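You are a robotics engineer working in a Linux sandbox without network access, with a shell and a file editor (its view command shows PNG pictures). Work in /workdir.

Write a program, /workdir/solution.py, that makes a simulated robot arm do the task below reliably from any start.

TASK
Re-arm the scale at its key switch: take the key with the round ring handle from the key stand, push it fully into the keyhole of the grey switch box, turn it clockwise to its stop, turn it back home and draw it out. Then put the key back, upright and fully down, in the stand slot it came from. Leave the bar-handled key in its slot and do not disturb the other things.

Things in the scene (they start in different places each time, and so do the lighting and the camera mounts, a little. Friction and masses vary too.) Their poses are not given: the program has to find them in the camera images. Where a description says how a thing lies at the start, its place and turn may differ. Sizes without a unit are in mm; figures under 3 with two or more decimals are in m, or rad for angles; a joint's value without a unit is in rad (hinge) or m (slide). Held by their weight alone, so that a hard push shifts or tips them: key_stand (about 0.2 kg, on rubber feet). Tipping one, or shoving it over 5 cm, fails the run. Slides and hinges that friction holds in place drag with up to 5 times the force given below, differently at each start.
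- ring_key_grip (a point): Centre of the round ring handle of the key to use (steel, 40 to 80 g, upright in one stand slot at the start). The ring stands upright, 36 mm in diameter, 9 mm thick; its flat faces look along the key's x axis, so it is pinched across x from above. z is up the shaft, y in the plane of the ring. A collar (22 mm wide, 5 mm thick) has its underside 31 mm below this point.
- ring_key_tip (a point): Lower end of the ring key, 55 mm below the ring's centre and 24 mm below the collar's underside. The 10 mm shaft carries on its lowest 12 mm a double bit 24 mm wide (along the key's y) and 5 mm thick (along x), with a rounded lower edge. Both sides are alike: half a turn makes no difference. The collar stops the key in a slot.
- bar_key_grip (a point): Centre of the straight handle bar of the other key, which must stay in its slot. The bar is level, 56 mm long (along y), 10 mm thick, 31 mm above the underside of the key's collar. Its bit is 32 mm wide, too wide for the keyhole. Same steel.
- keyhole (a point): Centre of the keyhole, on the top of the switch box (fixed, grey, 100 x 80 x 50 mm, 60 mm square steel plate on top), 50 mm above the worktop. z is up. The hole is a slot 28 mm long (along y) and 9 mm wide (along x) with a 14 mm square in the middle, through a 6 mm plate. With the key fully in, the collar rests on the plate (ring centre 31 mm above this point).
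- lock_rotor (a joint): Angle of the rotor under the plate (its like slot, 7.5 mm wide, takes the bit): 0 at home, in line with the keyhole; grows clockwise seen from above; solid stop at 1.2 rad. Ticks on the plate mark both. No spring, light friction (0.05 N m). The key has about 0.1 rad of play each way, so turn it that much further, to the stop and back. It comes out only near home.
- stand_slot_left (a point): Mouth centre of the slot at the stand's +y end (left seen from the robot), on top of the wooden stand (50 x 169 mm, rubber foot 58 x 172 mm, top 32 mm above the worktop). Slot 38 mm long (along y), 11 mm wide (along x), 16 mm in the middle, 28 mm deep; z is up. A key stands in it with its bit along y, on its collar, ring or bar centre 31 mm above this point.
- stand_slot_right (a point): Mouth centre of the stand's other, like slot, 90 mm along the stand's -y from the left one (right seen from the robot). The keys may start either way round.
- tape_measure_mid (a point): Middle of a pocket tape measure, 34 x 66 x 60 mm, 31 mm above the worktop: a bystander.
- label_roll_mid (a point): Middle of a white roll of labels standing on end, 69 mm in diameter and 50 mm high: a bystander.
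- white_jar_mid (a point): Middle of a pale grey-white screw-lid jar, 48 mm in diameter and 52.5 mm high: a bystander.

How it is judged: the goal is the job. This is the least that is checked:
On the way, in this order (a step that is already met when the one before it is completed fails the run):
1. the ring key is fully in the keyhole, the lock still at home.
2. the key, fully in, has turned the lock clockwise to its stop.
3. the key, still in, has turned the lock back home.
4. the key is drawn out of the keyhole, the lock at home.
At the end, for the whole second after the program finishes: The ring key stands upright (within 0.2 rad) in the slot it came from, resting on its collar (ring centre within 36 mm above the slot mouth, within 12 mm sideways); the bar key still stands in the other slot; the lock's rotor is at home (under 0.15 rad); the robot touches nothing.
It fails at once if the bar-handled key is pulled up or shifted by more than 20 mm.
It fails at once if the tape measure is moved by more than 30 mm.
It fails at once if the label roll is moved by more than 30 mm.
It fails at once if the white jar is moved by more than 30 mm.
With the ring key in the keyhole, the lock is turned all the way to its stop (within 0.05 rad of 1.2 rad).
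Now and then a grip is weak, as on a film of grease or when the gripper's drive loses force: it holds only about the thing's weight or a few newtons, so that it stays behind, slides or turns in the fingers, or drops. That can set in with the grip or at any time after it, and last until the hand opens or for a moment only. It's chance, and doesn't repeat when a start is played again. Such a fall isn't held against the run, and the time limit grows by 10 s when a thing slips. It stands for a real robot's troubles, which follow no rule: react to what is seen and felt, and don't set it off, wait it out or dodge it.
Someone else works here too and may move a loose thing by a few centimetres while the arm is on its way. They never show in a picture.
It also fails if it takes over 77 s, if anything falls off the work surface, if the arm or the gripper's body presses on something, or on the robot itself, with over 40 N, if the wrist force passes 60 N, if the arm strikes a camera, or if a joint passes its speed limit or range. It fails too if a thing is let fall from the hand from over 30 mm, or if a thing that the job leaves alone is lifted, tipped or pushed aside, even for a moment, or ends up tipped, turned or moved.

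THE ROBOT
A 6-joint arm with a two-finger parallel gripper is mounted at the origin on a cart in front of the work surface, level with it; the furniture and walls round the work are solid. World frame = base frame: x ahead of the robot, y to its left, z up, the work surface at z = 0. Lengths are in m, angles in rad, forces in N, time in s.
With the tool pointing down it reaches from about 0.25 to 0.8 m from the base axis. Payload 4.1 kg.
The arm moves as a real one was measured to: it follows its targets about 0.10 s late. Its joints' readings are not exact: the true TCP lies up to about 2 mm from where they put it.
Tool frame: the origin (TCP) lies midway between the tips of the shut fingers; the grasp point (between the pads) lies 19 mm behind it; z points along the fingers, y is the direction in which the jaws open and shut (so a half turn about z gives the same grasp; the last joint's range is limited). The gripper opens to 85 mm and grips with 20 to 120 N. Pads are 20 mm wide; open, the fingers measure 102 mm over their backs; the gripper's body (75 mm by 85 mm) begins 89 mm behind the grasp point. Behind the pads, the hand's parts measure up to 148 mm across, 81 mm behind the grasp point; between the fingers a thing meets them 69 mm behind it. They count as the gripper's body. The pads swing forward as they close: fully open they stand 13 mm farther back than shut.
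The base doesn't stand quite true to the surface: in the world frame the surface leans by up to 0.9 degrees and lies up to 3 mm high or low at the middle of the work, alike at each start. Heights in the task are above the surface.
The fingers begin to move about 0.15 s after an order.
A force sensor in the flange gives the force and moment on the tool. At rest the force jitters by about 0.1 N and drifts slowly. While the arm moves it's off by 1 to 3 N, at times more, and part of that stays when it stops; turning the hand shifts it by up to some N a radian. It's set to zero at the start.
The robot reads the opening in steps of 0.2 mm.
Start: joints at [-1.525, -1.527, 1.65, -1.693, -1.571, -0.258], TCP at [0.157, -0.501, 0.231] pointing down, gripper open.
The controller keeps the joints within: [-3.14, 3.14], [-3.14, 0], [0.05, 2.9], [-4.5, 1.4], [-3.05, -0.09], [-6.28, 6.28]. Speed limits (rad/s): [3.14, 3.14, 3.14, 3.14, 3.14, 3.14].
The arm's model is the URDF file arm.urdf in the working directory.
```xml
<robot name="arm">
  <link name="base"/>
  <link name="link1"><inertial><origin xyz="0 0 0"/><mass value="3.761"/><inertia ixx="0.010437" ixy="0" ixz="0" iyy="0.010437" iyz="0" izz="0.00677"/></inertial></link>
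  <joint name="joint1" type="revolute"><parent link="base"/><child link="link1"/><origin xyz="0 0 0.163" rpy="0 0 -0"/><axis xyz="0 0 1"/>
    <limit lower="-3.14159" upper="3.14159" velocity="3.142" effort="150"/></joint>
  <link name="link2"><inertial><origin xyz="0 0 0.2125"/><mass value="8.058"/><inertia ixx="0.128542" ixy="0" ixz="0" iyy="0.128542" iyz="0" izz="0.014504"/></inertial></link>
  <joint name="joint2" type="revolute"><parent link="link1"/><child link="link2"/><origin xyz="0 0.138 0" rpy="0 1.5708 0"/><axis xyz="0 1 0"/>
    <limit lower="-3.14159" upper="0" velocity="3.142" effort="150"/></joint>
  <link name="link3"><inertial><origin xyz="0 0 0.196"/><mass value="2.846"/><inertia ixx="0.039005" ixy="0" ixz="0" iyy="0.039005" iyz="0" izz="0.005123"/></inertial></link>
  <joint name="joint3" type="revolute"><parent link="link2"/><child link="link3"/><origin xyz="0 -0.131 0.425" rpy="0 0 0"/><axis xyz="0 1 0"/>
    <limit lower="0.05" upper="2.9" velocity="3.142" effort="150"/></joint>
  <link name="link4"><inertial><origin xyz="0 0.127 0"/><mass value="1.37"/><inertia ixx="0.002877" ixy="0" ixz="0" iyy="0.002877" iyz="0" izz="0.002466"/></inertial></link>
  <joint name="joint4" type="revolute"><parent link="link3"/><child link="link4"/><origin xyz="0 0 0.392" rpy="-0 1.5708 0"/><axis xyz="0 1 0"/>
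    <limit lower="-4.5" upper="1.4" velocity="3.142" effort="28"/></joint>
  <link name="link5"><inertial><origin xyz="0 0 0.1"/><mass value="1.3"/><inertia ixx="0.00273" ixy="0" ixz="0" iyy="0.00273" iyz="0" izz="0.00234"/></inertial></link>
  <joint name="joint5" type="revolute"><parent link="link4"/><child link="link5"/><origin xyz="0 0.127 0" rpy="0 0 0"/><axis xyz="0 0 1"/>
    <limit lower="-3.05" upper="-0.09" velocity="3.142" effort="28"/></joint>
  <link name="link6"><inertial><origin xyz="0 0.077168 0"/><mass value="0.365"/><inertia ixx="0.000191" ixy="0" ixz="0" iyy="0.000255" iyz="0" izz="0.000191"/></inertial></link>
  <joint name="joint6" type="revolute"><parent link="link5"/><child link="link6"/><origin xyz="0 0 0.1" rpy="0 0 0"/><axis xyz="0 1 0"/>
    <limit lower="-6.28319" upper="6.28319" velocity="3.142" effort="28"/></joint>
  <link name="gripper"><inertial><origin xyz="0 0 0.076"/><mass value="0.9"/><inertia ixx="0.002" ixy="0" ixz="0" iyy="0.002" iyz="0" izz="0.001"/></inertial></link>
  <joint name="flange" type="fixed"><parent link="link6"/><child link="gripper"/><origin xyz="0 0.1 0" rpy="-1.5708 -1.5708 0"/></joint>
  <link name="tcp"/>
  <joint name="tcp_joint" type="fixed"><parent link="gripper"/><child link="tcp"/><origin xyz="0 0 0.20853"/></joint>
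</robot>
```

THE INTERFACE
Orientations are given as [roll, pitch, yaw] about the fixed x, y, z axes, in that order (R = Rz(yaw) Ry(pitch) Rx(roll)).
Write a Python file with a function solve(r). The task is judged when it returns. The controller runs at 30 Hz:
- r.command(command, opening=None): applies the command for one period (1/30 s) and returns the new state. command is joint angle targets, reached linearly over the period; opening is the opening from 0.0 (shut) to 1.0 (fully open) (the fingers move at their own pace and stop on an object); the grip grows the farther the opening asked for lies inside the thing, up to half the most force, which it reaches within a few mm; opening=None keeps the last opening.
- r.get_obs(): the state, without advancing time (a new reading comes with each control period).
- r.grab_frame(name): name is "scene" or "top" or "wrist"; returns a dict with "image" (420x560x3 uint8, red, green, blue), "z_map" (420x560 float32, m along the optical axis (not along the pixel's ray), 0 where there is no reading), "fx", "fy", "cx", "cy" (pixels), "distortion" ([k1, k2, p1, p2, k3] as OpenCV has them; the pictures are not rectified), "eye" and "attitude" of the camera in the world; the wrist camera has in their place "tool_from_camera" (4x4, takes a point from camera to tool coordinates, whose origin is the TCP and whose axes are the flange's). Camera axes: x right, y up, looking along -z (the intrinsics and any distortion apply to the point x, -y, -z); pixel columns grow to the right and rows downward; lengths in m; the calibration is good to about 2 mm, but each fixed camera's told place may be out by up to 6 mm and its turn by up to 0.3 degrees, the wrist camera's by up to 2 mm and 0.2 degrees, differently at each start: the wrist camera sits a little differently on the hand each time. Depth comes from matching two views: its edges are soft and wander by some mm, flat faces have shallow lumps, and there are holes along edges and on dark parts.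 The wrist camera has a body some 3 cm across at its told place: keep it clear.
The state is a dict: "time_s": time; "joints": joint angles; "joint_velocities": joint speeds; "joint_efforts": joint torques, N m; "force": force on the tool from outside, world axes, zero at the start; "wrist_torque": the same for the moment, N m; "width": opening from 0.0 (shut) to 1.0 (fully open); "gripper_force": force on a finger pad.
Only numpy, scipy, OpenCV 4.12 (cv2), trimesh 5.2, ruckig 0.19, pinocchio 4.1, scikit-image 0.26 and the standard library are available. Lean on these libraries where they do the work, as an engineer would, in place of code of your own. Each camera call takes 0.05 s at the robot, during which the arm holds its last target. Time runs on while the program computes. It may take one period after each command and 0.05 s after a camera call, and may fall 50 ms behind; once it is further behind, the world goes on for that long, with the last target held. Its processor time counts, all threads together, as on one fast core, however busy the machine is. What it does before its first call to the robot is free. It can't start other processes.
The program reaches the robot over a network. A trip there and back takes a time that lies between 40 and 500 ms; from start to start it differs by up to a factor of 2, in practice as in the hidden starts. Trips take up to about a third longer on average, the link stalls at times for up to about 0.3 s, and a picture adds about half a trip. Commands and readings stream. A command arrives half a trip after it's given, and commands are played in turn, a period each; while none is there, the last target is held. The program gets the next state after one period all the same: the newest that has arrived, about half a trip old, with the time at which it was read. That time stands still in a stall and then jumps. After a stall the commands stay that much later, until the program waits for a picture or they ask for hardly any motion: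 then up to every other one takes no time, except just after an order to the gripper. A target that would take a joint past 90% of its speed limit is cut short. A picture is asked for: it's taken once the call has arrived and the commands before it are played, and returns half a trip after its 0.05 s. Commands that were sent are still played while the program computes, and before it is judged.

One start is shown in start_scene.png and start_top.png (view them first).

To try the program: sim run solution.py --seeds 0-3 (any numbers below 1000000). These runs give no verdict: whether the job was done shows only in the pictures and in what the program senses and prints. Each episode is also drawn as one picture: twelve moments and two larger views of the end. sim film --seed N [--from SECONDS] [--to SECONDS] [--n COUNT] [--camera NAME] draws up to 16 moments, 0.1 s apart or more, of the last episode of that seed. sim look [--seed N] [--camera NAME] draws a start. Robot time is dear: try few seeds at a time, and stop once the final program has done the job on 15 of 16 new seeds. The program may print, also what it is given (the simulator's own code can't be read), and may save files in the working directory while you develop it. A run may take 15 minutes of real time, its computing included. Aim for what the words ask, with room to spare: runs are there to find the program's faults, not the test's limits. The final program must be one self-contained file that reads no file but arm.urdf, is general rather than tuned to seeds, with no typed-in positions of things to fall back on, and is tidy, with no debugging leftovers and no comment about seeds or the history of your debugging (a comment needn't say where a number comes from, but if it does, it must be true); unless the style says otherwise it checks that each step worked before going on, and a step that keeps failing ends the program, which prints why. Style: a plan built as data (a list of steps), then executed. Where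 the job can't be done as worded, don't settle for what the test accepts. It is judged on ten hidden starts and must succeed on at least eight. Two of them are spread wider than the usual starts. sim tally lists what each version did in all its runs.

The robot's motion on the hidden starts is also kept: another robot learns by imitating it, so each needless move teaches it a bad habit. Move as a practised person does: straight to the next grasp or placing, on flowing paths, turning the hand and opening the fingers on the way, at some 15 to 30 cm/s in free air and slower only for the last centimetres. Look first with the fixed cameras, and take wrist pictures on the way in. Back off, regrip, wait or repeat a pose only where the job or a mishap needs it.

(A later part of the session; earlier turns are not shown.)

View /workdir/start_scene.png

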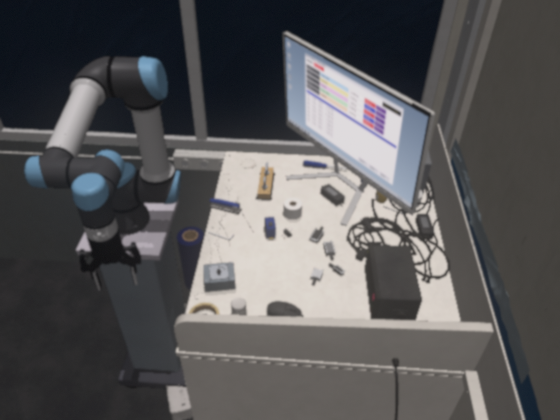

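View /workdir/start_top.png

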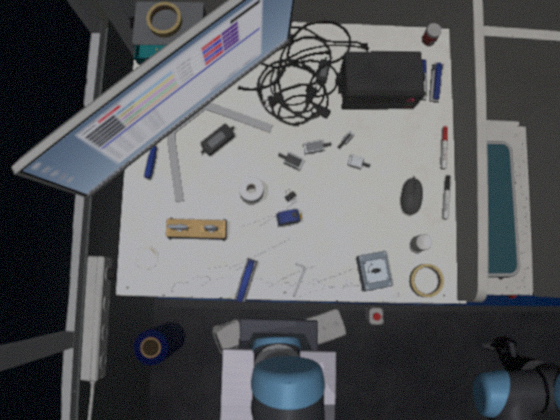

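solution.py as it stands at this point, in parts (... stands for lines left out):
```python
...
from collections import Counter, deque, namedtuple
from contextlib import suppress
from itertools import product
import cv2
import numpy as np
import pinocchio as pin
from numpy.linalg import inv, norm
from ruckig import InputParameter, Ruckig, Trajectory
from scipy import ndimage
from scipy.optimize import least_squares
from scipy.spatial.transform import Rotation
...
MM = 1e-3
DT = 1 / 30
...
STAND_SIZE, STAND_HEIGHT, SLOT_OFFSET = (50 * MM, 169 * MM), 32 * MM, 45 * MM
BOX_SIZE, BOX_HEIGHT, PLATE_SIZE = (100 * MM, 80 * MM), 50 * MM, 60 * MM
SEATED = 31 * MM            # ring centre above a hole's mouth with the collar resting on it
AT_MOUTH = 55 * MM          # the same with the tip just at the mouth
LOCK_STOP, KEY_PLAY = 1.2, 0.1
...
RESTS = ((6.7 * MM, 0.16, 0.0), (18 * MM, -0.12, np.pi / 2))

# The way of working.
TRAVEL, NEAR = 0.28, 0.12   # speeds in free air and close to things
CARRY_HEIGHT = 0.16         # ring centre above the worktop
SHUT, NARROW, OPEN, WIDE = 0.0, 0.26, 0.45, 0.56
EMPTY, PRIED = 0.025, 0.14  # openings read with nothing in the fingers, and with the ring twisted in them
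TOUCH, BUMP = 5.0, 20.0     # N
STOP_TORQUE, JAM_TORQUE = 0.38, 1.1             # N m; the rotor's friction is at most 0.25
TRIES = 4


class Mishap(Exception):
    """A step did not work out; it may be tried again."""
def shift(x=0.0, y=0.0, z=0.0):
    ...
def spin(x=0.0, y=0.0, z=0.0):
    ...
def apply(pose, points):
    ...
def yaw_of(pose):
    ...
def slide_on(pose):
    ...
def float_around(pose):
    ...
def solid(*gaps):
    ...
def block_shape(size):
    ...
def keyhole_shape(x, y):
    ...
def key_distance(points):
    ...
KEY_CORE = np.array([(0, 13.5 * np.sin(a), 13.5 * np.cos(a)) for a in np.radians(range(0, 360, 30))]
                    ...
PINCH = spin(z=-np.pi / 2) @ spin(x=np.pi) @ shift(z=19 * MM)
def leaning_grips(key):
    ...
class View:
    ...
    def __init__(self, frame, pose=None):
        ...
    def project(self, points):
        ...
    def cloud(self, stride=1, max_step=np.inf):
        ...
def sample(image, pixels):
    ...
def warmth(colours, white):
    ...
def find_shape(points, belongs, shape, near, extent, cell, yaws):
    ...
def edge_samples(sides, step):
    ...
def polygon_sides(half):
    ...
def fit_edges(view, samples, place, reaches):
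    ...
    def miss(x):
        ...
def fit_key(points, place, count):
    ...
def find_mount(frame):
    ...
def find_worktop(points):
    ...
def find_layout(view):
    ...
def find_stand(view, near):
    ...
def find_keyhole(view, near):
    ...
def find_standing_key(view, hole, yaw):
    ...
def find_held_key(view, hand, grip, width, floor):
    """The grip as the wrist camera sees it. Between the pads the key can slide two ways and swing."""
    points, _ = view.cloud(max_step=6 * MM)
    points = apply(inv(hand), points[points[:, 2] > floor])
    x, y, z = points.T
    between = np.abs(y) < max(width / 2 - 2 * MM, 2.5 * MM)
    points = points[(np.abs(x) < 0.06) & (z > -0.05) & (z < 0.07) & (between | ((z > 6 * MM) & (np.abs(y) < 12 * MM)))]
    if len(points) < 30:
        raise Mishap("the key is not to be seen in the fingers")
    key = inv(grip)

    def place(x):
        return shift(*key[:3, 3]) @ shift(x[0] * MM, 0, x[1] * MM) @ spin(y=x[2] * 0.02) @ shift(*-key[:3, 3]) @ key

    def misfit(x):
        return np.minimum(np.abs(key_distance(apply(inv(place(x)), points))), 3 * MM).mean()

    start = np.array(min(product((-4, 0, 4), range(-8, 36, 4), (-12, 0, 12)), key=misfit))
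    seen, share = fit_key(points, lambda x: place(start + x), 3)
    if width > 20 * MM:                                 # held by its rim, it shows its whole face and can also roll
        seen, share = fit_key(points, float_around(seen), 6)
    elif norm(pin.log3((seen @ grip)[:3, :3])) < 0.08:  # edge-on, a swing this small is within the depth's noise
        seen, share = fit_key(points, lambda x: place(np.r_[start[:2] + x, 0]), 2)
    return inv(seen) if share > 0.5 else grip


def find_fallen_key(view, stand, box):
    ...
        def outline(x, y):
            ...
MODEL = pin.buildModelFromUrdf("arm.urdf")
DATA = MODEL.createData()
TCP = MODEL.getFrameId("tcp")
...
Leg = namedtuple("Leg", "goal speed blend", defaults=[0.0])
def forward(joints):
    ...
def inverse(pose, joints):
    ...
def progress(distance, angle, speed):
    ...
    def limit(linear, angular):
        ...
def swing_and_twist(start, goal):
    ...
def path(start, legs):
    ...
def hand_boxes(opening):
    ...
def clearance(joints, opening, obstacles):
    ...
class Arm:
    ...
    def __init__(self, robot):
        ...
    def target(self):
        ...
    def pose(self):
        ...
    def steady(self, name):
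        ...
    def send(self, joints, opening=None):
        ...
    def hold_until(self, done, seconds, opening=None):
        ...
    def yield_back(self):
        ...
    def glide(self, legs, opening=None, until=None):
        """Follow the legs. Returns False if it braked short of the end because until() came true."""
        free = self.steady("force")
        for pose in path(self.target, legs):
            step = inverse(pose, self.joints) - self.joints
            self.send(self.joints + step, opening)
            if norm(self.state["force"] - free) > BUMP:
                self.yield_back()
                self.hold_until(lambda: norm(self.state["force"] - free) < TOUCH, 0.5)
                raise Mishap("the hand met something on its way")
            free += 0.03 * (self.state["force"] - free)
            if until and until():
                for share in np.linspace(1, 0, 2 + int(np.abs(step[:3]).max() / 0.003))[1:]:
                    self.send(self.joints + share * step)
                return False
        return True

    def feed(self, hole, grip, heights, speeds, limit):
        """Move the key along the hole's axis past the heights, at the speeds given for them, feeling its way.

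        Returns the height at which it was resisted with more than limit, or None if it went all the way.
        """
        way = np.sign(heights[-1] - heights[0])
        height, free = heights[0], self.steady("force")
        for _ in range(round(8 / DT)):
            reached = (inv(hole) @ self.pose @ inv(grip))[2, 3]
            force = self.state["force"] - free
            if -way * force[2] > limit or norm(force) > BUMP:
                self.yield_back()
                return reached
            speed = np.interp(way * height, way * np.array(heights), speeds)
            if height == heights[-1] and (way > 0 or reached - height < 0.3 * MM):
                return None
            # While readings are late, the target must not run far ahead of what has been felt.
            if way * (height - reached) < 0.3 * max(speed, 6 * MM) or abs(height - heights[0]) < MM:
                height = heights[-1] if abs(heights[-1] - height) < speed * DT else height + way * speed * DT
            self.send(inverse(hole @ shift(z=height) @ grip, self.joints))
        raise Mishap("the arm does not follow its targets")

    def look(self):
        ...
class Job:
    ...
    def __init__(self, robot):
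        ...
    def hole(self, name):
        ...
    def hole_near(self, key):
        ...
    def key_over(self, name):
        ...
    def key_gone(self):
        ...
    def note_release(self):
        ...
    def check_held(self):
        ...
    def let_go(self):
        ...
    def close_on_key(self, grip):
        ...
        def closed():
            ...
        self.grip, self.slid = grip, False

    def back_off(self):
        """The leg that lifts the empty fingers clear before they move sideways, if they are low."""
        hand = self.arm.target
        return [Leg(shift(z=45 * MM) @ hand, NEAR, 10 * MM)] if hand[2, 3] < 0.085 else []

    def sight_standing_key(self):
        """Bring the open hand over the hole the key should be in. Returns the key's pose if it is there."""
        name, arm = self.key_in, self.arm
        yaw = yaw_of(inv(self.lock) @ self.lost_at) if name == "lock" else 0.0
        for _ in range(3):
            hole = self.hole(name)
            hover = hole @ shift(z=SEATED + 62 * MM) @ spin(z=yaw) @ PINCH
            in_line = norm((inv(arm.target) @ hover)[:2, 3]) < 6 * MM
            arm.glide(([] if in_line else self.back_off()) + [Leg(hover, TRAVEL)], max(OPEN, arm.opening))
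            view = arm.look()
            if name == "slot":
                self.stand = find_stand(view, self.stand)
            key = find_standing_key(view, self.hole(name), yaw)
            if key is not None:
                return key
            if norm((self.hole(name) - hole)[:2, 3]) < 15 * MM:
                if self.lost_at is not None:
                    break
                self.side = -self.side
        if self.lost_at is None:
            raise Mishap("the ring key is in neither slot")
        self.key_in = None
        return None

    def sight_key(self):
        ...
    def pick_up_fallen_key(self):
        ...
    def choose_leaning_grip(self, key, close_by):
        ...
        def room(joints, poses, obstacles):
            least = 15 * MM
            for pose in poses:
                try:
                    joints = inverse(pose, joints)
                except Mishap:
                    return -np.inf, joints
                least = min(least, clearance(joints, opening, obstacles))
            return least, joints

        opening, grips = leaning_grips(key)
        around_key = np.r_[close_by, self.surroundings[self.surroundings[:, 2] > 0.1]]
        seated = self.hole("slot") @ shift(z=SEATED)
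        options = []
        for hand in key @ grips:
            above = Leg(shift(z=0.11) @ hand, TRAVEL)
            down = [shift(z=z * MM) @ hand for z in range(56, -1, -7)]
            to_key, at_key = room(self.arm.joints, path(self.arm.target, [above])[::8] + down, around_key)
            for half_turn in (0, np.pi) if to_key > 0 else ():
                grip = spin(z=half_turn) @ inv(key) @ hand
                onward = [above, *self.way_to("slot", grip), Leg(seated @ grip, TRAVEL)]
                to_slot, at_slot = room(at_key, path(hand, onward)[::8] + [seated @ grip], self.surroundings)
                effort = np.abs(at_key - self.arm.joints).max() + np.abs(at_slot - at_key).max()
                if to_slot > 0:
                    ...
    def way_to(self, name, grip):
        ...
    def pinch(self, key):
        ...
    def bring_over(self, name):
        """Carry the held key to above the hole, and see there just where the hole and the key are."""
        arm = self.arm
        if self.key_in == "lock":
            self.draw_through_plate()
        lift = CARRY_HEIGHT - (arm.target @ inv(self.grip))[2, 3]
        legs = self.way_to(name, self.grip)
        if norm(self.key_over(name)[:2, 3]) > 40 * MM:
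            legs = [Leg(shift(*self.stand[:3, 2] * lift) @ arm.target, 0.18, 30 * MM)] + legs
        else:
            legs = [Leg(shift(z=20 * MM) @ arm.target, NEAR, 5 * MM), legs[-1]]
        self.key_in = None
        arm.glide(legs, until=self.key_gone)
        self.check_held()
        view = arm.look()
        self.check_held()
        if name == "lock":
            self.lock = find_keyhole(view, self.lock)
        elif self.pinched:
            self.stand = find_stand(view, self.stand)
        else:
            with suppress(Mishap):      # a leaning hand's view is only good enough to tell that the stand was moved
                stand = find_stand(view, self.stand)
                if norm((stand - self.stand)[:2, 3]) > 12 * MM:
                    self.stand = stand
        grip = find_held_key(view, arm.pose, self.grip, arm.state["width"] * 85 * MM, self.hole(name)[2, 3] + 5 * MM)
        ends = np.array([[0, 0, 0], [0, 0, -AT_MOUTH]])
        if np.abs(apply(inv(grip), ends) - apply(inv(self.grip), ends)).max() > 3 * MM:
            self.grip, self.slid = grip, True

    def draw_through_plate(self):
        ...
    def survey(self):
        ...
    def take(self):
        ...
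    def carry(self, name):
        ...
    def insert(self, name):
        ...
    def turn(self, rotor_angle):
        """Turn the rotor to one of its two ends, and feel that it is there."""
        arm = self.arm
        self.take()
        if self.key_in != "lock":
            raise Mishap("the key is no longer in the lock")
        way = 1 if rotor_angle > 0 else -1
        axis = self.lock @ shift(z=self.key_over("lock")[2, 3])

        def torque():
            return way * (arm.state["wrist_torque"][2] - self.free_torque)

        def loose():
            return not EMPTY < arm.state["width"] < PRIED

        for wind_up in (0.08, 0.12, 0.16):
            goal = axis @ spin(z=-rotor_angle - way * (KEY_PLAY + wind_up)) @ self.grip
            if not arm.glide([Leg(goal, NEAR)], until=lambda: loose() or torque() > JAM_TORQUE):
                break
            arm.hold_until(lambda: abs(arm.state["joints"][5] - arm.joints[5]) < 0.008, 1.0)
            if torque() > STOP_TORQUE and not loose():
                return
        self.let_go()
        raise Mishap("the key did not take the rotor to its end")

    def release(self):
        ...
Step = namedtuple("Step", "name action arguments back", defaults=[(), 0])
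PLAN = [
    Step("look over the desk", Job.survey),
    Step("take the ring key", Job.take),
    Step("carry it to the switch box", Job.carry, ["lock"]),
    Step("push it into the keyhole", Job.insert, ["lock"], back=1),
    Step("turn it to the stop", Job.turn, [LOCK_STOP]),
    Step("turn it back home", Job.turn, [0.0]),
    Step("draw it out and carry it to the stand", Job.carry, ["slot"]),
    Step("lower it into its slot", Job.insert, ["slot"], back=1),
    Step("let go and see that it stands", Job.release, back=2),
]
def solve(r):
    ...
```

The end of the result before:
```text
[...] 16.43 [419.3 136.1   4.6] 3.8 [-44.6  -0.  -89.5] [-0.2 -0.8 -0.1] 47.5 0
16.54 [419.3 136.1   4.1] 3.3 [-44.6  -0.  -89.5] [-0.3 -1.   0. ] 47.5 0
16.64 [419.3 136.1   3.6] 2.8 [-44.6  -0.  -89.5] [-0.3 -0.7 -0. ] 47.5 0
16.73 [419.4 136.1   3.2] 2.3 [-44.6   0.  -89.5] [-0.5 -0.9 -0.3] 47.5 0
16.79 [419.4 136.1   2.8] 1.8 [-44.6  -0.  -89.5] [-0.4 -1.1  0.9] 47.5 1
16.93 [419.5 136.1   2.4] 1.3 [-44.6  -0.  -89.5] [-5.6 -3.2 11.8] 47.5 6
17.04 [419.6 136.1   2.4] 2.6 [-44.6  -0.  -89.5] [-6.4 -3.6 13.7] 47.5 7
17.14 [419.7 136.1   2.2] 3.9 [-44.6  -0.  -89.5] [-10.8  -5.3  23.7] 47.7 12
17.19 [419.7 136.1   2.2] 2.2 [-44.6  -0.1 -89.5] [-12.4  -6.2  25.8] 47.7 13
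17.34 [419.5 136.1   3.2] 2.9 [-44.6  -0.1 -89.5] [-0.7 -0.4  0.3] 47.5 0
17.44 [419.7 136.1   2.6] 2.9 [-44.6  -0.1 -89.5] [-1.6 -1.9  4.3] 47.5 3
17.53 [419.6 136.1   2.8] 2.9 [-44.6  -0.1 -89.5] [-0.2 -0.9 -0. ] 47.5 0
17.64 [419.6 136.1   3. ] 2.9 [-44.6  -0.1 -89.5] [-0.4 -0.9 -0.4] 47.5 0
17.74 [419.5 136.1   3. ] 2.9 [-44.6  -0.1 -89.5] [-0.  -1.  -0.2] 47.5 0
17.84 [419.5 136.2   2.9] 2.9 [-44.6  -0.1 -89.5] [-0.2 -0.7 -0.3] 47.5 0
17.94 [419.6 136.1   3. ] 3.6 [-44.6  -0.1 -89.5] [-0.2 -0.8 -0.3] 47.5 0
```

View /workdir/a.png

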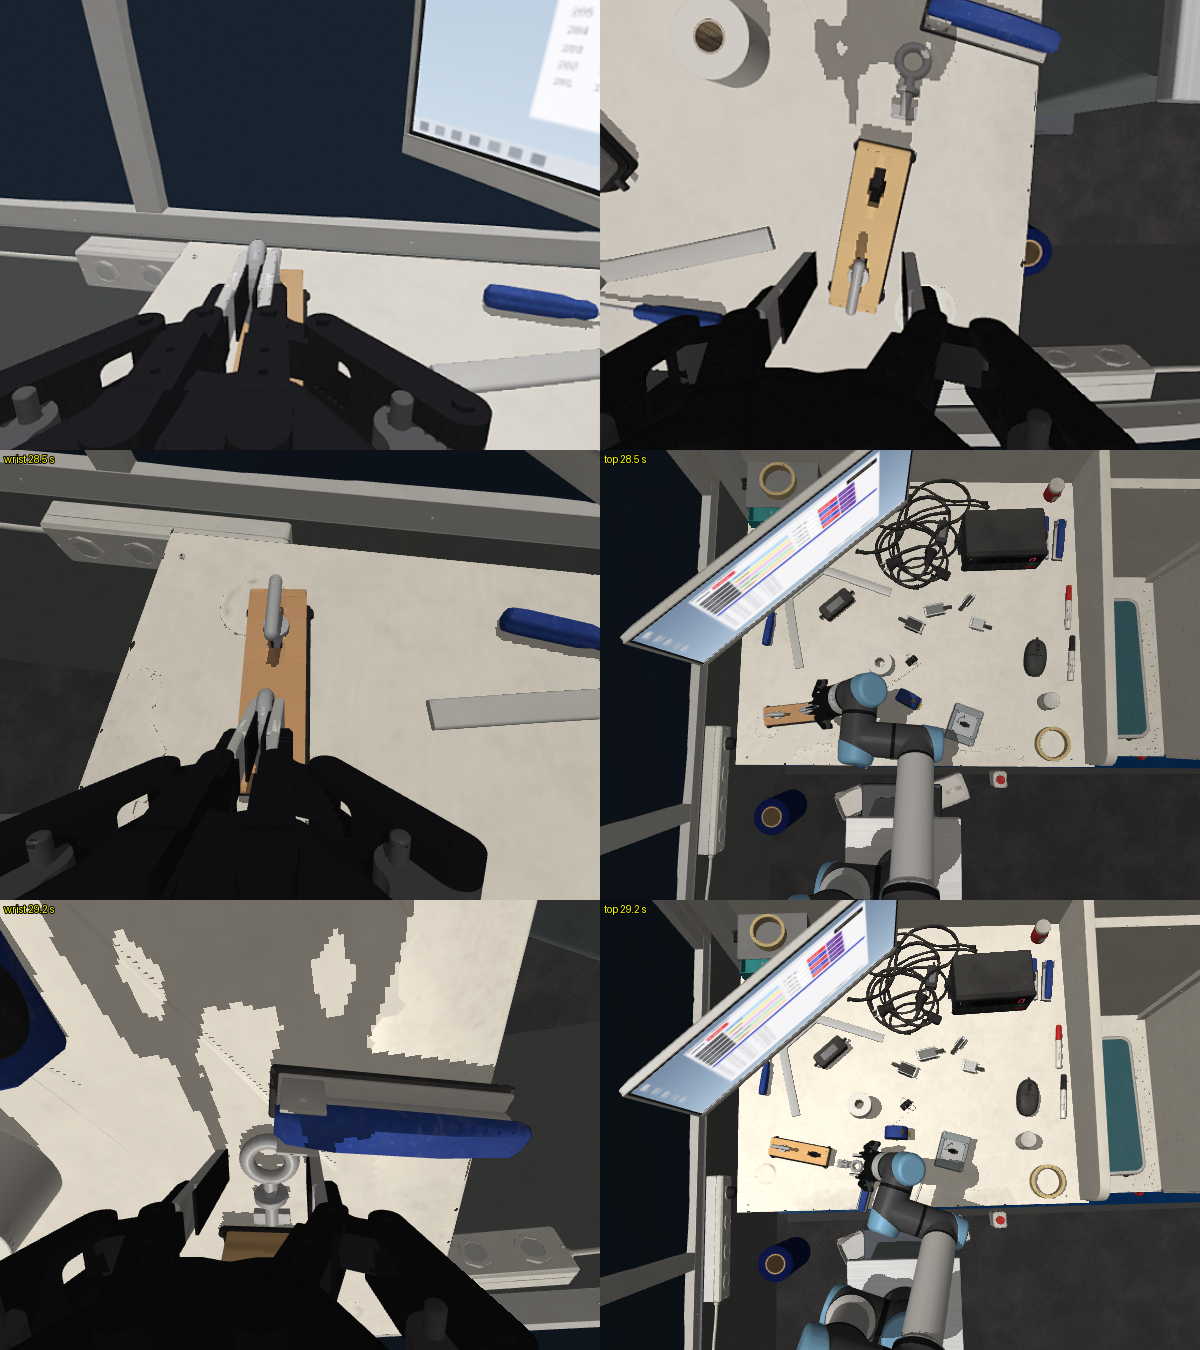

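```bash
cd /workdir; export OMP_NUM_THREADS=1 OPENBLAS_NUM_THREADS=1; python3 - <<'E'
s=open('solution.py').read()
def rep(a,b):
    global s
    assert s.count(a)==1,a
    s=s.replace(a,b)
def between(a,b,new):
    global s
    i=s.index(a);j=s.index(b,i);s=s[:i]+new+s[j:]
between("            step = inverse(pose, self.joints)","            if until and",'''            move = (pose - self.target)[:3, 3]
            step = inverse(pose, self.joints) - self.joints
            self.send(self.joints + step, opening)
            force, against = self.state["force"], -move / (norm(move) + 0.02 * MM)
            if (force - free) @ against > BUMP and force @ against > BUMP / 2:
                self.yield_back()
                raise Mishap("the hand met something on its way")
            free += 0.03 * (force - free)
''')
rep("TOUCH, BUMP = 5.0, 20.0 ","TOUCH, BUMP = 5.0, 15.0 ")
rep("or norm(force) > BUMP:","or norm(force[:2]) > BUMP:")
between("    if width > 20 * MM:","        seen, share = fit_key(points, lambda x: place(np.r_",'''    local = apply(inv(seen), points)
    on_stem = np.sum((local[:, 2] < -24 * MM) & (np.abs(key_distance(local)) < 1.5 * MM))
    if on_stem > 40 and width > 20 * MM:    # held by its rim, it shows its whole face and can also roll
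        seen, share = fit_key(points, float_around(seen), 6)
    elif on_stem < 20 or norm(pin.log3((seen @ grip)[:3, :3])) < 0.08:  # a swing can't be told from noise
''')
rep('''        for wind_up in''','''        def jammed():
            return torque() > JAM_TORQUE or norm(arm.state["force"][:2]) > 2 * BUMP

        for wind_up in''')
rep("loose() or torque() > JAM_TORQUE","loose() or jammed()")
rep("if to_key > 0 else","if to_key > -SLACK else")
rep("if to_slot > 0:","if to_slot > -SLACK:")
rep("TRIES = 4\n","SLACK = 2 * MM              # allowance for the clearance model being larger than the robot\nTRIES = 4\n")
open('solution.py','w').write(s)
E
(cat solution.py dbg.py inj.py; echo "CASES={37746:(2,38,.14,8),37719:(2,45,.14,8),36379:(2,25,.14,8),37898:(6,60,.14,8),37934:(2,70,.14,8)}"; cat rec.py) > dev.py; sim run dev.py --seeds 0-2
```

```text
seed 0: ran (53.96 s, 1.66 s of it while the program computed)
  peaks (forces smoothed over 0.04 s; joint_speed as a share of its limit): {'wrist_N': 16.56, 'joint_speed': 0.38}
  printed:
    CASE (2, 38, 0.14, 8)
    [survey 0.0s w=85.0 g=0 Tz=0.00  ] standing [441.9 262.3  32.9] (array([1.4, 0.2]), 0.0) [take 5.9s w=6.2 g=62 Tz=-0.00 h=31.0 yaw=-0.00 ] 8.0 s, 'carry it to the switch box': the key slipped out of the fingers
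    fallen (array([436. ,  13.4,  21.3]), array([ 0.3, -9.9,  1.3]), array([ 0. , -1.3, -9.9]))
    held [1.8 0.  0.8 1.8 0.  0.8] standing [442.7 261.4  32.9] (array([0.6, 3.1]), 0.0) held [0.1 0.  1.2 0.1 0.  1.2] [carry 36.7s w=6.2 g=62 Tz=-0.00  ] [insert 39.9s w=6.2 g=63 Tz=0.01 h=31.6 yaw=-0.00 ] [turn 41.6s w=6.2 g=63 Tz=0.53 h=31.6 yaw=-1.38 ] [turn 43.5s w=6.2 g=63 Tz=-0.60 h=31.6 yaw=0.18 ] held [-0.4  0.   1.  -0.4  0.   1. ] [carry 47.8s w=6.2 g=62 Tz=0.00  ] [insert 50.9s w=6.2 g=63 Tz=-0.01 h=31.6 yaw=0.00 ] standing [442.  261.4  33.2] (array([2.5, 0.7]), 0.0) [release 52.5s w=38.3 g=0 Tz=-0.00  ] Done: the lock was turned to its stop and back, and the ring key stands in its slot.
    d/r_37746.pkl
seed 1: ran (15.15 s, 3.63 s of it while the program computed)
  peaks (forces smoothed over 0.04 s; joint_speed as a share of its limit): {'wrist_N': 3.38, 'joint_speed': 0.32}
  printed:
    CASE (2, 45, 0.14, 8)
    [survey 0.0s w=85.0 g=0 Tz=0.00  ] standing [446.1 277.2  30.4] (array([-0.2,  0.1]), 0.0) [take 6.1s w=6.2 g=63 Tz=-0.02 h=31.0 yaw=-0.00 ] 8.3 s, 'carry it to the switch box': the key slipped out of the fingers
    fallen (array([565.9, 133.8,   5. ]), array([ 6.7,  7.2, -1.6]), array([-7.3,  6.8, -0. ]))
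    9.8 s, 'carry it to the switch box': there is no room to pick the fallen key up
    fallen (array([565.9, 133.8,   5.1]), array([ 6.6,  7.3, -1.6]), array([-7.4,  6.7, -0. ]))
    11.3 s, 'carry it to the switch box': there is no room to pick the fallen key up
    fallen (array([566.3, 133.5,   5. ]), array([ 6.6,  7.3, -1.7]), array([-7.4,  6.7, -0. ]))
    12.7 s, 'carry it to the switch box': there is no room to pick the fallen key up
    Giving up: 'carry it to the switch box' failed 4 times.
    d/r_37719.pkl
seed 2: ran (50.02 s, 1.78 s of it while the program computed)
  peaks (forces smoothed over 0.04 s; joint_speed as a share of its limit): {'wrist_N': 20.95, 'joint_speed': 0.38}
  printed:
    CASE (2, 25, 0.14, 8)
    [survey 0.0s w=85.0 g=0 Tz=0.00  ] standing [451.7 244.8  29.9] (array([0.1, 1.3]), -0.0) [take 6.1s w=6.4 g=63 Tz=0.01 h=31.0 yaw=-0.00 ] 7.8 s, 'carry it to the switch box': the key slipped out of the fingers
    fallen (array([416.5, 128.3,   5.3]), array([-2.1, -9.7, -1.4]), array([ 9.8, -2.2, -0. ]))
    held [-1.2 -0.4 -0.  -1.   1.6  0.3] standing [451.9 245.8  29.8] (array([3.1, 0.4]), -0.0) held [-0.2  0.  -0.2 -0.2  0.  -0.2] [carry 32.6s w=6.4 g=62 Tz=0.02  ] [insert 35.9s w=6.4 g=63 Tz=0.00 h=31.5 yaw=0.00 ] [turn 37.8s w=6.4 g=63 Tz=0.61 h=31.5 yaw=-1.38 ] [turn 39.7s w=6.4 g=63 Tz=-0.57 h=31.5 yaw=0.18 ] held [-0.4  0.  -0.2 -0.4  0.  -0.2] [carry 44.0s w=6.4 g=62 Tz=0.02  ] [insert 47.2s w=6.4 g=63 Tz=0.01 h=31.2 yaw=0.00 ] standing [451.7 244.8  30.2] (array([0.3, 0.1]), -0.0) [release 48.5s w=38.3 g=0 Tz=0.01  ] Done: the lock was turned to its stop and back, and the ring key stands in its slot.
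    d/r_36379.pkl
seed 0 drawn, picture: /workdir/pics/film_46_0.png
seed 1 drawn, picture: /workdir/pics/film_46_1.png
seed 2 drawn, picture: /workdir/pics/film_46_2.png
3 run
```

```bash
cd /workdir; python3 - <<'E'
s=open('solution.py').read()
def rep(a,b):
    global s
    assert s.count(a)==1,a
    s=s.replace(a,b)
def between(a,b,new):
    global s
    i=s.index(a);j=s.index(b,i);s=s[:i]+new+s[j:]
rep('''    def sight_standing_key(self):''','''    def stand_moved(self, view):
        """Update the stand's pose from a wrist picture. Tells if it is so far off that it needs a closer look."""
        before = self.hole("slot")
        try:
            self.stand = find_stand(view, self.stand)
        except Mishap:
            self.arm.glide([Leg(shift(y=0.06, z=0.07) @ self.arm.target, TRAVEL)])  # the hand hides what is to its left
            self.stand = find_stand(self.arm.look(), self.stand)
            return True
        return norm((self.hole("slot") - before)[:2, 3]) > 22 * MM

    def sight_standing_key(self):''')
between("        for _ in range(3):\n            hole = self.hole(name)","        if self.lost_at is None:\n            raise",'''        for _ in range(4):
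            hover = self.hole(name) @ shift(z=SEATED + 62 * MM) @ spin(z=yaw) @ PINCH
            in_line = norm((inv(arm.target) @ hover)[:2, 3]) < 6 * MM
            arm.glide(([] if in_line else self.back_off()) + [Leg(hover, TRAVEL)], max(OPEN, arm.opening))
            view = arm.look()
            if name == "slot" and self.stand_moved(view):
                continue
            key = find_standing_key(view, self.hole(name), yaw)
            if key is not None:
                return key
            if self.lost_at is not None:
                break
            self.side = -self.side
''')
rep('''        elif self.pinched:
            self.stand = find_stand(view, self.stand)
        else:
''','''        elif self.pinched:
            if self.stand_moved(view):
                arm.glide(self.way_to(name, self.grip)[1:], until=self.key_gone)
                self.check_held()
                view = arm.look()
                self.stand = find_stand(view, self.stand)
        else:
''')
open('solution.py','w').write(s)
E
cat > inj2.py <<'E'

def _w3(i,st):
    def f(job,*a):
        if i in(1,6) and i not in _done:
            _done.add(i);d=OFF[(job.side,i==1)] if job.lock[0,3]>.43 else OFF[(0,i==1)];print('SHIFT',d);job.stand=job.stand@shift(*d[:2])@spin(z=d[2])
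        st.action(job,*a)
    return st._replace(action=f)
_done=set();OFF={(0,1):(.045,0,.2),(0,0):(0,-.05,0),(1,1):(0,.05,-.2),(1,0):(-.035,-.03,.2),(-1,1):(0,-.05,0),(-1,0):(.035,-.035,-.2)}
PLAN=[_w3(i,s) for i,s in enumerate(PLAN)]
E
cat solution.py dbg.py inj2.py rec.py > dev.py; sim run dev.py --seeds 0-2; sed -n '/^class Arm/,$p' solution.py
```

```text
seed 0: ran (30.72 s, 0.96 s of it while the program computed)
  peaks (forces smoothed over 0.04 s; joint_speed as a share of its limit): {'wrist_N': 17.27, 'joint_speed': 0.38}
  printed:
    [survey 0.0s w=85.0 g=0 Tz=0.00  ] SHIFT (0.045, 0, 0.2)
    standing [442.3 261.8  32.9] (array([1., 0.]), 0.0) [take 7.2s w=6.2 g=62 Tz=0.01 h=31.0 yaw=-0.00 ] held [-0.8  0.   1.2 -0.8  0.   1.2] [carry 10.2s w=6.2 g=62 Tz=0.00  ] [insert 13.3s w=6.2 g=63 Tz=-0.00 h=31.7 yaw=-0.00 ] [turn 15.1s w=6.2 g=63 Tz=0.56 h=31.7 yaw=-1.38 ] [turn 17.1s w=6.2 g=63 Tz=-0.63 h=31.7 yaw=0.18 ] SHIFT (0, -0.05, 0)
    held [-0.6 -0.   1.1 -0.6  0.   1.1] [carry 23.9s w=6.2 g=62 Tz=0.00  ] [insert 27.5s w=6.2 g=63 Tz=-0.00 h=31.4 yaw=-0.00 ] standing [442.3 261.8  33.3] (array([1.9, 0.5]), 0.0) [release 29.2s w=38.3 g=0 Tz=0.00  ] Done: the lock was turned to its stop and back, and the ring key stands in its slot.
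    d/r_37746.pkl
seed 1: ran (28.43 s, 0.92 s of it while the program computed)
  peaks (forces smoothed over 0.04 s; joint_speed as a share of its limit): {'wrist_N': 10.89, 'joint_speed': 0.38}
  printed:
    [survey 0.0s w=85.0 g=0 Tz=0.00  ] SHIFT (0, 0.05, -0.2)
    standing [445.1 275.4  30.4] (array([0.6, 1. ]), 0.0) [take 7.3s w=6.2 g=63 Tz=-0.01 h=31.0 yaw=-0.00 ] held [-0.2 -0.   0.1 -0.2  0.   0.1] [carry 10.2s w=6.2 g=62 Tz=0.02  ] [insert 13.4s w=6.2 g=63 Tz=-0.01 h=31.5 yaw=0.00 ] [turn 15.2s w=6.2 g=63 Tz=0.49 h=31.5 yaw=-1.38 ] [turn 17.1s w=6.2 g=63 Tz=-0.58 h=31.5 yaw=0.18 ] SHIFT (-0.035, -0.03, 0.2)
    held [-0.3 -0.   0.2 -0.3  0.   0.2] [carry 22.4s w=6.2 g=62 Tz=-0.02  ] [insert 25.5s w=6.2 g=63 Tz=-0.02 h=31.1 yaw=0.00 ] standing [444.3 276.9  30.5] (array([2.5, 1.4]), 0.0) [release 27.0s w=38.3 g=0 Tz=-0.01  ] Done: the lock was turned to its stop and back, and the ring key stands in its slot.
    d/r_37719.pkl
seed 2: ran (27.82 s, 0.9 s of it while the program computed)
  peaks (forces smoothed over 0.04 s; joint_speed as a share of its limit): {'wrist_N': 11.13, 'joint_speed': 0.38}
  printed:
    [survey 0.0s w=85.0 g=0 Tz=0.00  ] SHIFT (0, -0.05, 0)
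    standing [452.2 244.8  29.9] (array([-0. ,  1.4]), -0.0) [take 7.0s w=6.4 g=63 Tz=-0.00 h=31.0 yaw=0.00 ] held [-0.1 -0.  -0.4 -0.1  0.  -0.4] [carry 9.9s w=6.4 g=62 Tz=-0.00  ] [insert 13.1s w=6.4 g=63 Tz=0.01 h=31.2 yaw=-0.00 ] [turn 14.8s w=6.4 g=63 Tz=0.57 h=31.2 yaw=-1.38 ] [turn 16.7s w=6.4 g=63 Tz=-0.54 h=31.2 yaw=0.18 ] SHIFT (0.035, -0.035, -0.2)
    held [ 0.2 -0.  -0.2  0.2  0.  -0.2] [carry 21.8s w=6.4 g=62 Tz=0.01  ] [insert 24.9s w=6.4 g=63 Tz=0.01 h=31.2 yaw=0.00 ] standing [451.4 244.4  30.2] (array([ 1.3, -0.2]), 0.0) [release 26.4s w=38.3 g=0 Tz=0.01  ] Done: the lock was turned to its stop and back, and the ring key stands in its slot.
    d/r_36379.pkl
seed 0 drawn, picture: /workdir/pics/film_49_0.png
seed 1 drawn, picture: /workdir/pics/film_49_1.png
seed 2 drawn, picture: /workdir/pics/film_49_2.png
3 run
class Arm:
    """Streams targets to the robot and keeps what it senses."""

    def __init__(self, robot):
        self.robot = robot
        self.state = robot.get_obs()
        self.joints = np.array(self.state["joints"])
        self.history = deque([self.state], maxlen=5)
        self.opening = SHUT     # the last one ordered
        self.mount = None

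    @property
    def target(self):
        return forward(self.joints)

    @property
    def pose(self):
        return forward(self.state["joints"])

    def steady(self, name):
        return np.median([state[name] for state in self.history], axis=0)

    def send(self, joints, opening=None):
        self.opening = self.opening if opening is None else opening
        periods = 1 + int(np.abs(joints - self.joints).max() / (2.2 * DT))
        for target in np.linspace(self.joints, joints, periods + 1)[1:]:
            self.state = self.robot.command(target, opening)
            self.history.append(self.state)
        self.joints = joints

    def hold_until(self, done, seconds, opening=None):
        for _ in range(round(seconds / DT)):
            self.send(self.joints, opening)
            if done():
                return True
        return False

    def yield_back(self):
        """Take back the targets that ran ahead of the contact just felt."""
        self.send(np.array(self.state["joints"]))

    def glide(self, legs, opening=None, until=None):
        """Follow the legs. Returns False if it braked short of the end because until() came true."""
        free = self.steady("force")
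        for pose in path(self.target, legs):
            move = (pose - self.target)[:3, 3]
            step = inverse(pose, self.joints) - self.joints
            self.send(self.joints + step, opening)
            force, against = self.state["force"], -move / (norm(move) + 0.02 * MM)
            if (force - free) @ against > BUMP and force @ against > BUMP / 2:
                self.yield_back()
                raise Mishap("the hand met something on its way")
            free += 0.03 * (force - free)
            if until and until():
                for share in np.linspace(1, 0, 2 + int(np.abs(step[:3]).max() / 0.003))[1:]:
                    self.send(self.joints + share * step)
                return False
        return True

    def feed(self, hole, grip, heights, speeds, limit):
        """Move the key along the hole's axis past the heights, at the speeds given for them, feeling its way.

        Returns the height at which it was resisted with more than limit, or None if it went all the way.
        """
        way = np.sign(heights[-1] - heights[0])
        height, free = heights[0], self.steady("force")
        for _ in range(round(8 / DT)):
            reached = (inv(hole) @ self.pose @ inv(grip))[2, 3]
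            force = self.state["force"] - free
            if -way * force[2] > limit or norm(force[:2]) > BUMP:
                self.yield_back()
                return reached
            speed = np.interp(way * height, way * np.array(heights), speeds)
            if height == heights[-1] and (way > 0 or reached - height < 0.3 * MM):
                return None
            # While readings are late, the target must not run far ahead of what has been felt.
            if way * (height - reached) < 0.3 * max(speed, 6 * MM) or abs(height - heights[0]) < MM:
                height = heights[-1] if abs(heights[-1] - height) < speed * DT else height + way * speed * DT
            self.send(inverse(hole @ shift(z=height) @ grip, self.joints))
        raise Mishap("the arm does not follow its targets")

    def look(self):
        self.send(self.joints)
        self.send(self.joints)
        frame = self.robot.grab_frame("wrist")
        self.state = self.robot.get_obs()
        return View(frame, self.pose @ self.mount)


# ---------------------------------------------------------------- the job

class Job:
    """What is known of the scene, and the actions that the plan's steps call."""

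    def __init__(self, robot):
        self.robot = robot
        self.arm = Arm(robot)
        self.stand = self.lock = self.side = self.surroundings = None
        self.key_in = "slot"    # the hole the key is in: "slot", "lock" or None
        self.grip = None        # None while the key is not held
        self.pinched = False    # the key was gripped from above, as it must be to turn it
        self.slid = False       # the key has moved in the fingers since it was gripped
        self.lost_at = None     # the key's pose when it last left the fingers
        self.misses = 0         # tries in a row in which the tip did not find the hole
        self.free_torque = 0.0  # the torque read about the vertical with no load

    def hole(self, name):
        return self.lock if name == "lock" else self.stand @ shift(y=self.side * SLOT_OFFSET)

    def hole_near(self, key):
        return next((name for name in ("slot", "lock") if norm((self.hole(name) - key)[:2, 3]) < 50 * MM), None)

    def key_over(self, name):
        """The held key's pose in the hole's frame."""
        return inv(self.hole(name)) @ self.arm.target @ inv(self.grip)

    def key_gone(self):
        """Whether the key has left the fingers; notes where it did."""
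        if self.grip is not None and self.arm.state["width"] < EMPTY:
            self.note_release()
        return self.grip is None

    def note_release(self):
        self.lost_at = self.arm.pose @ inv(self.grip)
        self.key_in, self.grip, self.pinched = self.hole_near(self.lost_at), None, False

    def check_held(self):
        if self.key_gone():
            raise Mishap("the key slipped out of the fingers")

    def let_go(self):
        held = self.arm.state["width"]
        self.note_release()
        if not self.arm.hold_until(lambda: self.arm.state["width"] > held + 0.1, 2.0, max(OPEN, held + 0.16)):
            raise Mishap("the fingers do not open")

    def close_on_key(self, grip):
        arm = self.arm

        def closed():
            widths = [state["width"] for state in arm.history][-3:]
            return widths[-1] < start - 0.06 and np.ptp(widths) < 0.005

        start = arm.state["width"]
        self.free_torque = arm.steady("wrist_torque")[2]
        if not arm.hold_until(closed, 2.5, SHUT) or arm.state["width"] < EMPTY:
            arm.hold_until(lambda: arm.state["width"] > 0.25, 1.0, OPEN)
            raise Mishap("the fingers did not close on the key")
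        self.grip, self.slid = grip, False

    def back_off(self):
        """The leg that lifts the empty fingers clear before they move sideways, if they are low."""
        hand = self.arm.target
        return [Leg(shift(z=45 * MM) @ hand, NEAR, 10 * MM)] if hand[2, 3] < 0.085 else []

    def stand_moved(self, view):
        """Update the stand's pose from a wrist picture. Tells if it is so far off that it needs a closer look."""
        before = self.hole("slot")
        try:
            self.stand = find_stand(view, self.stand)
        except Mishap:
            self.arm.glide([Leg(shift(y=0.06, z=0.07) @ self.arm.target, TRAVEL)])  # the hand hides what is to its left
            self.stand = find_stand(self.arm.look(), self.stand)
            return True
        return norm((self.hole("slot") - before)[:2, 3]) > 22 * MM

    def sight_standing_key(self):
        """Bring the open hand over the hole the key should be in. Returns the key's pose if it is there."""
        name, arm = self.key_in, self.arm
        yaw = yaw_of(inv(self.lock) @ self.lost_at) if name == "lock" else 0.0
        for _ in range(4):
            hover = self.hole(name) @ shift(z=SEATED + 62 * MM) @ spin(z=yaw) @ PINCH
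            in_line = norm((inv(arm.target) @ hover)[:2, 3]) < 6 * MM
            arm.glide(([] if in_line else self.back_off()) + [Leg(hover, TRAVEL)], max(OPEN, arm.opening))
            view = arm.look()
            if name == "slot" and self.stand_moved(view):
                continue
            key = find_standing_key(view, self.hole(name), yaw)
            if key is not None:
                return key
            if self.lost_at is not None:
                break
            self.side = -self.side
        if self.lost_at is None:
            raise Mishap("the ring key is in neither slot")
        self.key_in = None
        return None

    def sight_key(self):
        """The pose of the key standing in a hole under the open hand. A fallen key is first stood in its slot."""
        key = self.sight_standing_key() if self.key_in else None
        if key is None:
            if self.grip is None:
                self.pick_up_fallen_key()
            self.bring_over("slot")
            self.insert("slot")
            self.let_go()
            key = self.sight_standing_key()
        if key is None:
            raise Mishap("the key does not stand in its slot")
        return key

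    def pick_up_fallen_key(self):
        arm = self.arm
        for aside in ((0, 0.12), (0, 0.26), (0, -0.04)):
            spot = self.lost_at[:2, 3] + aside
            spot[1] = min(spot[1], self.stand[1, 3] + SLOT_OFFSET)
            arm.glide(self.back_off() + [Leg(shift(*spot, 0.19) @ PINCH, TRAVEL)], WIDE)
            view = arm.look()
            key = find_fallen_key(view, self.stand, self.lock)
            if key is not None:
                break
        else:
            self.key_in = self.hole_near(self.lost_at)
            raise Mishap("the fallen key is nowhere to be seen")
        points, _ = view.cloud(3, max_step=25 * MM)
        height = apply(inv(find_worktop(points)), points)[:, 2]
        things = (height > 8 * MM) & (height < 0.1) & (points[:, 2] > key[2, 3] - (2 + 10 * abs(key[2, 1])) * MM)
        things &= (key_distance(apply(inv(key), points)) > 8 * MM) & (norm(points - key[:3, 3], axis=1) > 22 * MM)
        hand, opening, grip = self.choose_leaning_grip(key, points[things])
        arm.glide([Leg(shift(z=0.11) @ hand, TRAVEL), Leg(shift(z=45 * MM) @ hand, NEAR)], opening)
        spot = shift(*hand[:3, 3])
        touched = arm.feed(spot, inv(spot) @ hand, np.array([45, 8, 3, -3]) * MM, (0.012, 0.012, 0.005, 0.005), TOUCH)
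        if touched is not None and touched > 4 * MM:
            raise Mishap("something is in the fingers' way to the fallen key")
        arm.glide([Leg(shift(z=2 * MM) @ arm.target, NEAR)])    # room for the pads to swing forward as they close
        self.close_on_key(grip @ inv(hand) @ arm.target)

    def choose_leaning_grip(self, key, close_by):
        """The tool pose, opening and grip that leave room to pick the lying key up and to stand it in its slot."""
        def room(joints, poses, obstacles):
            least = 15 * MM
            for pose in poses:
                try:
                    joints = inverse(pose, joints)
                except Mishap:
                    return -np.inf, joints
                least = min(least, clearance(joints, opening, obstacles))
            return least, joints

        opening, grips = leaning_grips(key)
        around_key = np.r_[close_by, self.surroundings[self.surroundings[:, 2] > 0.1]]
        seated = self.hole("slot") @ shift(z=SEATED)
        options = []
        for hand in key @ grips:
            above = Leg(shift(z=0.11) @ hand, TRAVEL)
            down = [shift(z=z * MM) @ hand for z in range(56, -1, -7)]
            to_key, at_key = room(self.arm.joints, path(self.arm.target, [above])[::8] + down, around_key)
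            for half_turn in (0, np.pi) if to_key > -SLACK else ():
                grip = spin(z=half_turn) @ inv(key) @ hand
                onward = [above, *self.way_to("slot", grip), Leg(seated @ grip, TRAVEL)]
                to_slot, at_slot = room(at_key, path(hand, onward)[::8] + [seated @ grip], self.surroundings)
                effort = np.abs(at_key - self.arm.joints).max() + np.abs(at_slot - at_key).max()
                if to_slot > -SLACK:
                    options.append((min(to_key, to_slot) / MM - effort - 10 * grip[2, 2], hand, opening, grip))
            if sum(option[0] > 10 for option in options) >= 2:
                break
        if not options:
            raise Mishap("there is no room to pick the fallen key up")
        return max(options, key=lambda option: option[0])[1:]

    def way_to(self, name, grip):
        """Legs that carry the key over the clutter to where the wrist camera sees the hole past it."""
        hover = self.hole(name) @ shift(y=24 * MM if name == "lock" else 0, z=AT_MOUTH + 40 * MM)
        high = shift(z=CARRY_HEIGHT - hover[2, 3]) @ hover
        return [Leg(high @ grip, TRAVEL, 30 * MM), Leg(hover @ grip, NEAR)]

    def pinch(self, key):
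        self.arm.glide([Leg(key @ shift(z=45 * MM) @ PINCH, NEAR, 15 * MM), Leg(key @ PINCH, 0.09)], OPEN)
        self.close_on_key(PINCH)
        self.pinched = True

    def bring_over(self, name):
        """Carry the held key to above the hole, and see there just where the hole and the key are."""
        arm = self.arm
        if self.key_in == "lock":
            self.draw_through_plate()
        lift = CARRY_HEIGHT - (arm.target @ inv(self.grip))[2, 3]
        legs = self.way_to(name, self.grip)
        if norm(self.key_over(name)[:2, 3]) > 40 * MM:
            legs = [Leg(shift(*self.stand[:3, 2] * lift) @ arm.target, 0.18, 30 * MM)] + legs
        else:
            legs = [Leg(shift(z=20 * MM) @ arm.target, NEAR, 5 * MM), legs[-1]]
        self.key_in = None
        arm.glide(legs, until=self.key_gone)
        self.check_held()
        view = arm.look()
        self.check_held()
        if name == "lock":
            self.lock = find_keyhole(view, self.lock)
        elif self.pinched:
            if self.stand_moved(view):
                arm.glide(self.way_to(name, self.grip)[1:], until=self.key_gone)
                self.check_held()
                view = arm.look()
                self.stand = find_stand(view, self.stand)
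        else:
            with suppress(Mishap):      # a leaning hand's view is only good enough to tell that the stand was moved
                stand = find_stand(view, self.stand)
                if norm((stand - self.stand)[:2, 3]) > 12 * MM:
                    self.stand = stand
        grip = find_held_key(view, arm.pose, self.grip, arm.state["width"] * 85 * MM, self.hole(name)[2, 3] + 5 * MM)
        ends = np.array([[0, 0, 0], [0, 0, -AT_MOUTH]])
        if np.abs(apply(inv(grip), ends) - apply(inv(self.grip), ends)).max() > 3 * MM:
            self.grip, self.slid = grip, True

    def draw_through_plate(self):
        height = self.key_over("lock")[2, 3]
        self.arm.glide([Leg(self.lock @ shift(z=height) @ self.grip, NEAR)])
        if self.arm.feed(self.lock, self.grip, height + np.array([0, 4, 10]) * MM, (0.03, 0.014, 0.014), 12) is not None:
            raise Mishap("the bit catches under the plate")

    # The plan's actions. Each checks its own result and raises Mishap if it isn't right.

    def survey(self):
        top = View(self.robot.grab_frame("top"))
        self.arm.mount = find_mount(self.robot.grab_frame("wrist"))
        self.stand, self.lock, self.side = find_layout(top)
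        points, _ = top.cloud(4, max_step=0.05)
        not_robot = (points[:, 0] > 0.3) | (points[:, 1] > 0.3)
        x, y, z = apply(inv(self.hole("slot")), points).T
        self.surroundings = points[not_robot & (z > 15 * MM) & (np.hypot(x, y) > 0.05) & (norm(points, axis=1) < 1.1)]

    def take(self):
        if not self.pinched:
            self.pinch(self.sight_key())

    def carry(self, name):
        if not self.pinched:
            key = self.sight_key()
            if self.key_in == name == "slot":
                return
            self.pinch(key)
        if self.key_in != name:
            self.bring_over(name)

    def insert(self, name):
        arm, hole = self.arm, self.hole(name)
        if self.key_in == name:
            return
        hole = hole @ shift(y=(0, 0, -3 * MM, 3 * MM)[self.misses % 4])
        entry = AT_MOUTH + (5 if self.slid else 2) * MM
        arm.glide([Leg(hole @ shift(z=entry + 10 * MM) @ self.grip, NEAR, 8 * MM),
                   Leg(hole @ shift(z=entry) @ self.grip, 0.05)], until=self.key_gone)
        self.check_held()
        entered = AT_MOUTH - (9 if name == "lock" else 4) * MM      # in the lock, the tip must also find the rotor
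        heights = (entry, entered, entered - 2 * MM, SEATED + 7 * MM, SEATED + MM, SEATED - 3 * MM)
        height = arm.feed(hole, self.grip, heights, (0.011, 0.011, 0.02, 0.02, 0.005, 0.005), TOUCH)
        self.check_held()
        if height is not None and height > SEATED + 8 * MM:
            self.misses += 1
            raise Mishap("the key's tip did not enter the hole")
        self.key_in, self.misses = name, 0
        if name == "lock" and (self.slid or height is None or height > SEATED + 2.5 * MM):
            self.let_go()
            raise Mishap("the key has slid in the fingers and needs a new grip")

    def turn(self, rotor_angle):
        """Turn the rotor to one of its two ends, and feel that it is there."""
        arm = self.arm
        self.take()
        if self.key_in != "lock":
            raise Mishap("the key is no longer in the lock")
        way = 1 if rotor_angle > 0 else -1
        axis = self.lock @ shift(z=self.key_over("lock")[2, 3])

        def torque():
            return way * (arm.state["wrist_torque"][2] - self.free_torque)

        def loose():
            return not EMPTY < arm.state["width"] < PRIED

        def jammed():
            return torque() > JAM_TORQUE or norm(arm.state["force"][:2]) > 2 * BUMP

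        for wind_up in (0.08, 0.12, 0.16):
            goal = axis @ spin(z=-rotor_angle - way * (KEY_PLAY + wind_up)) @ self.grip
            if not arm.glide([Leg(goal, NEAR)], until=lambda: loose() or jammed()):
                break
            arm.hold_until(lambda: abs(arm.state["joints"][5] - arm.joints[5]) < 0.008, 1.0)
            if torque() > STOP_TORQUE and not loose():
                return
        self.let_go()
        raise Mishap("the key did not take the rotor to its end")

    def release(self):
        if self.grip is not None:
            self.let_go()
        self.sight_key()
        if self.key_in != "slot":
            raise Mishap("the key is not in its slot")


# After a mishap the plan goes on from the step that lies `back` steps earlier.
Step = namedtuple("Step", "name action arguments back", defaults=[(), 0])

PLAN = [
    Step("look over the desk", Job.survey),
    Step("take the ring key", Job.take),
    Step("carry it to the switch box", Job.carry, ["lock"]),
    Step("push it into the keyhole", Job.insert, ["lock"], back=1),
    Step("turn it to the stop", Job.turn, [LOCK_STOP]),
    Step("turn it back home", Job.turn, [0.0]),
    Step("draw it out and carry it to the stand", Job.carry, ["slot"]),
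    Step("lower it into its slot", Job.insert, ["slot"], back=1),
    Step("let go and see that it stands", Job.release, back=2),
]


def solve(r):
    job, failures, index = Job(r), Counter(), 0
    while index < len(PLAN):
        step = PLAN[index]
        try:
            step.action(job, *step.arguments)
            index += 1
        except Mishap as mishap:
            failures[index] += 1
            print(f"{job.arm.state['time_s']:.1f} s, '{step.name}': {mishap}")
            if failures[index] == TRIES:
                print(f"Giving up: '{step.name}' failed {TRIES} times.")
                return
            index -= step.back
    print("Done: the lock was turned to its stop and back, and the ring key stands in its slot.")
```

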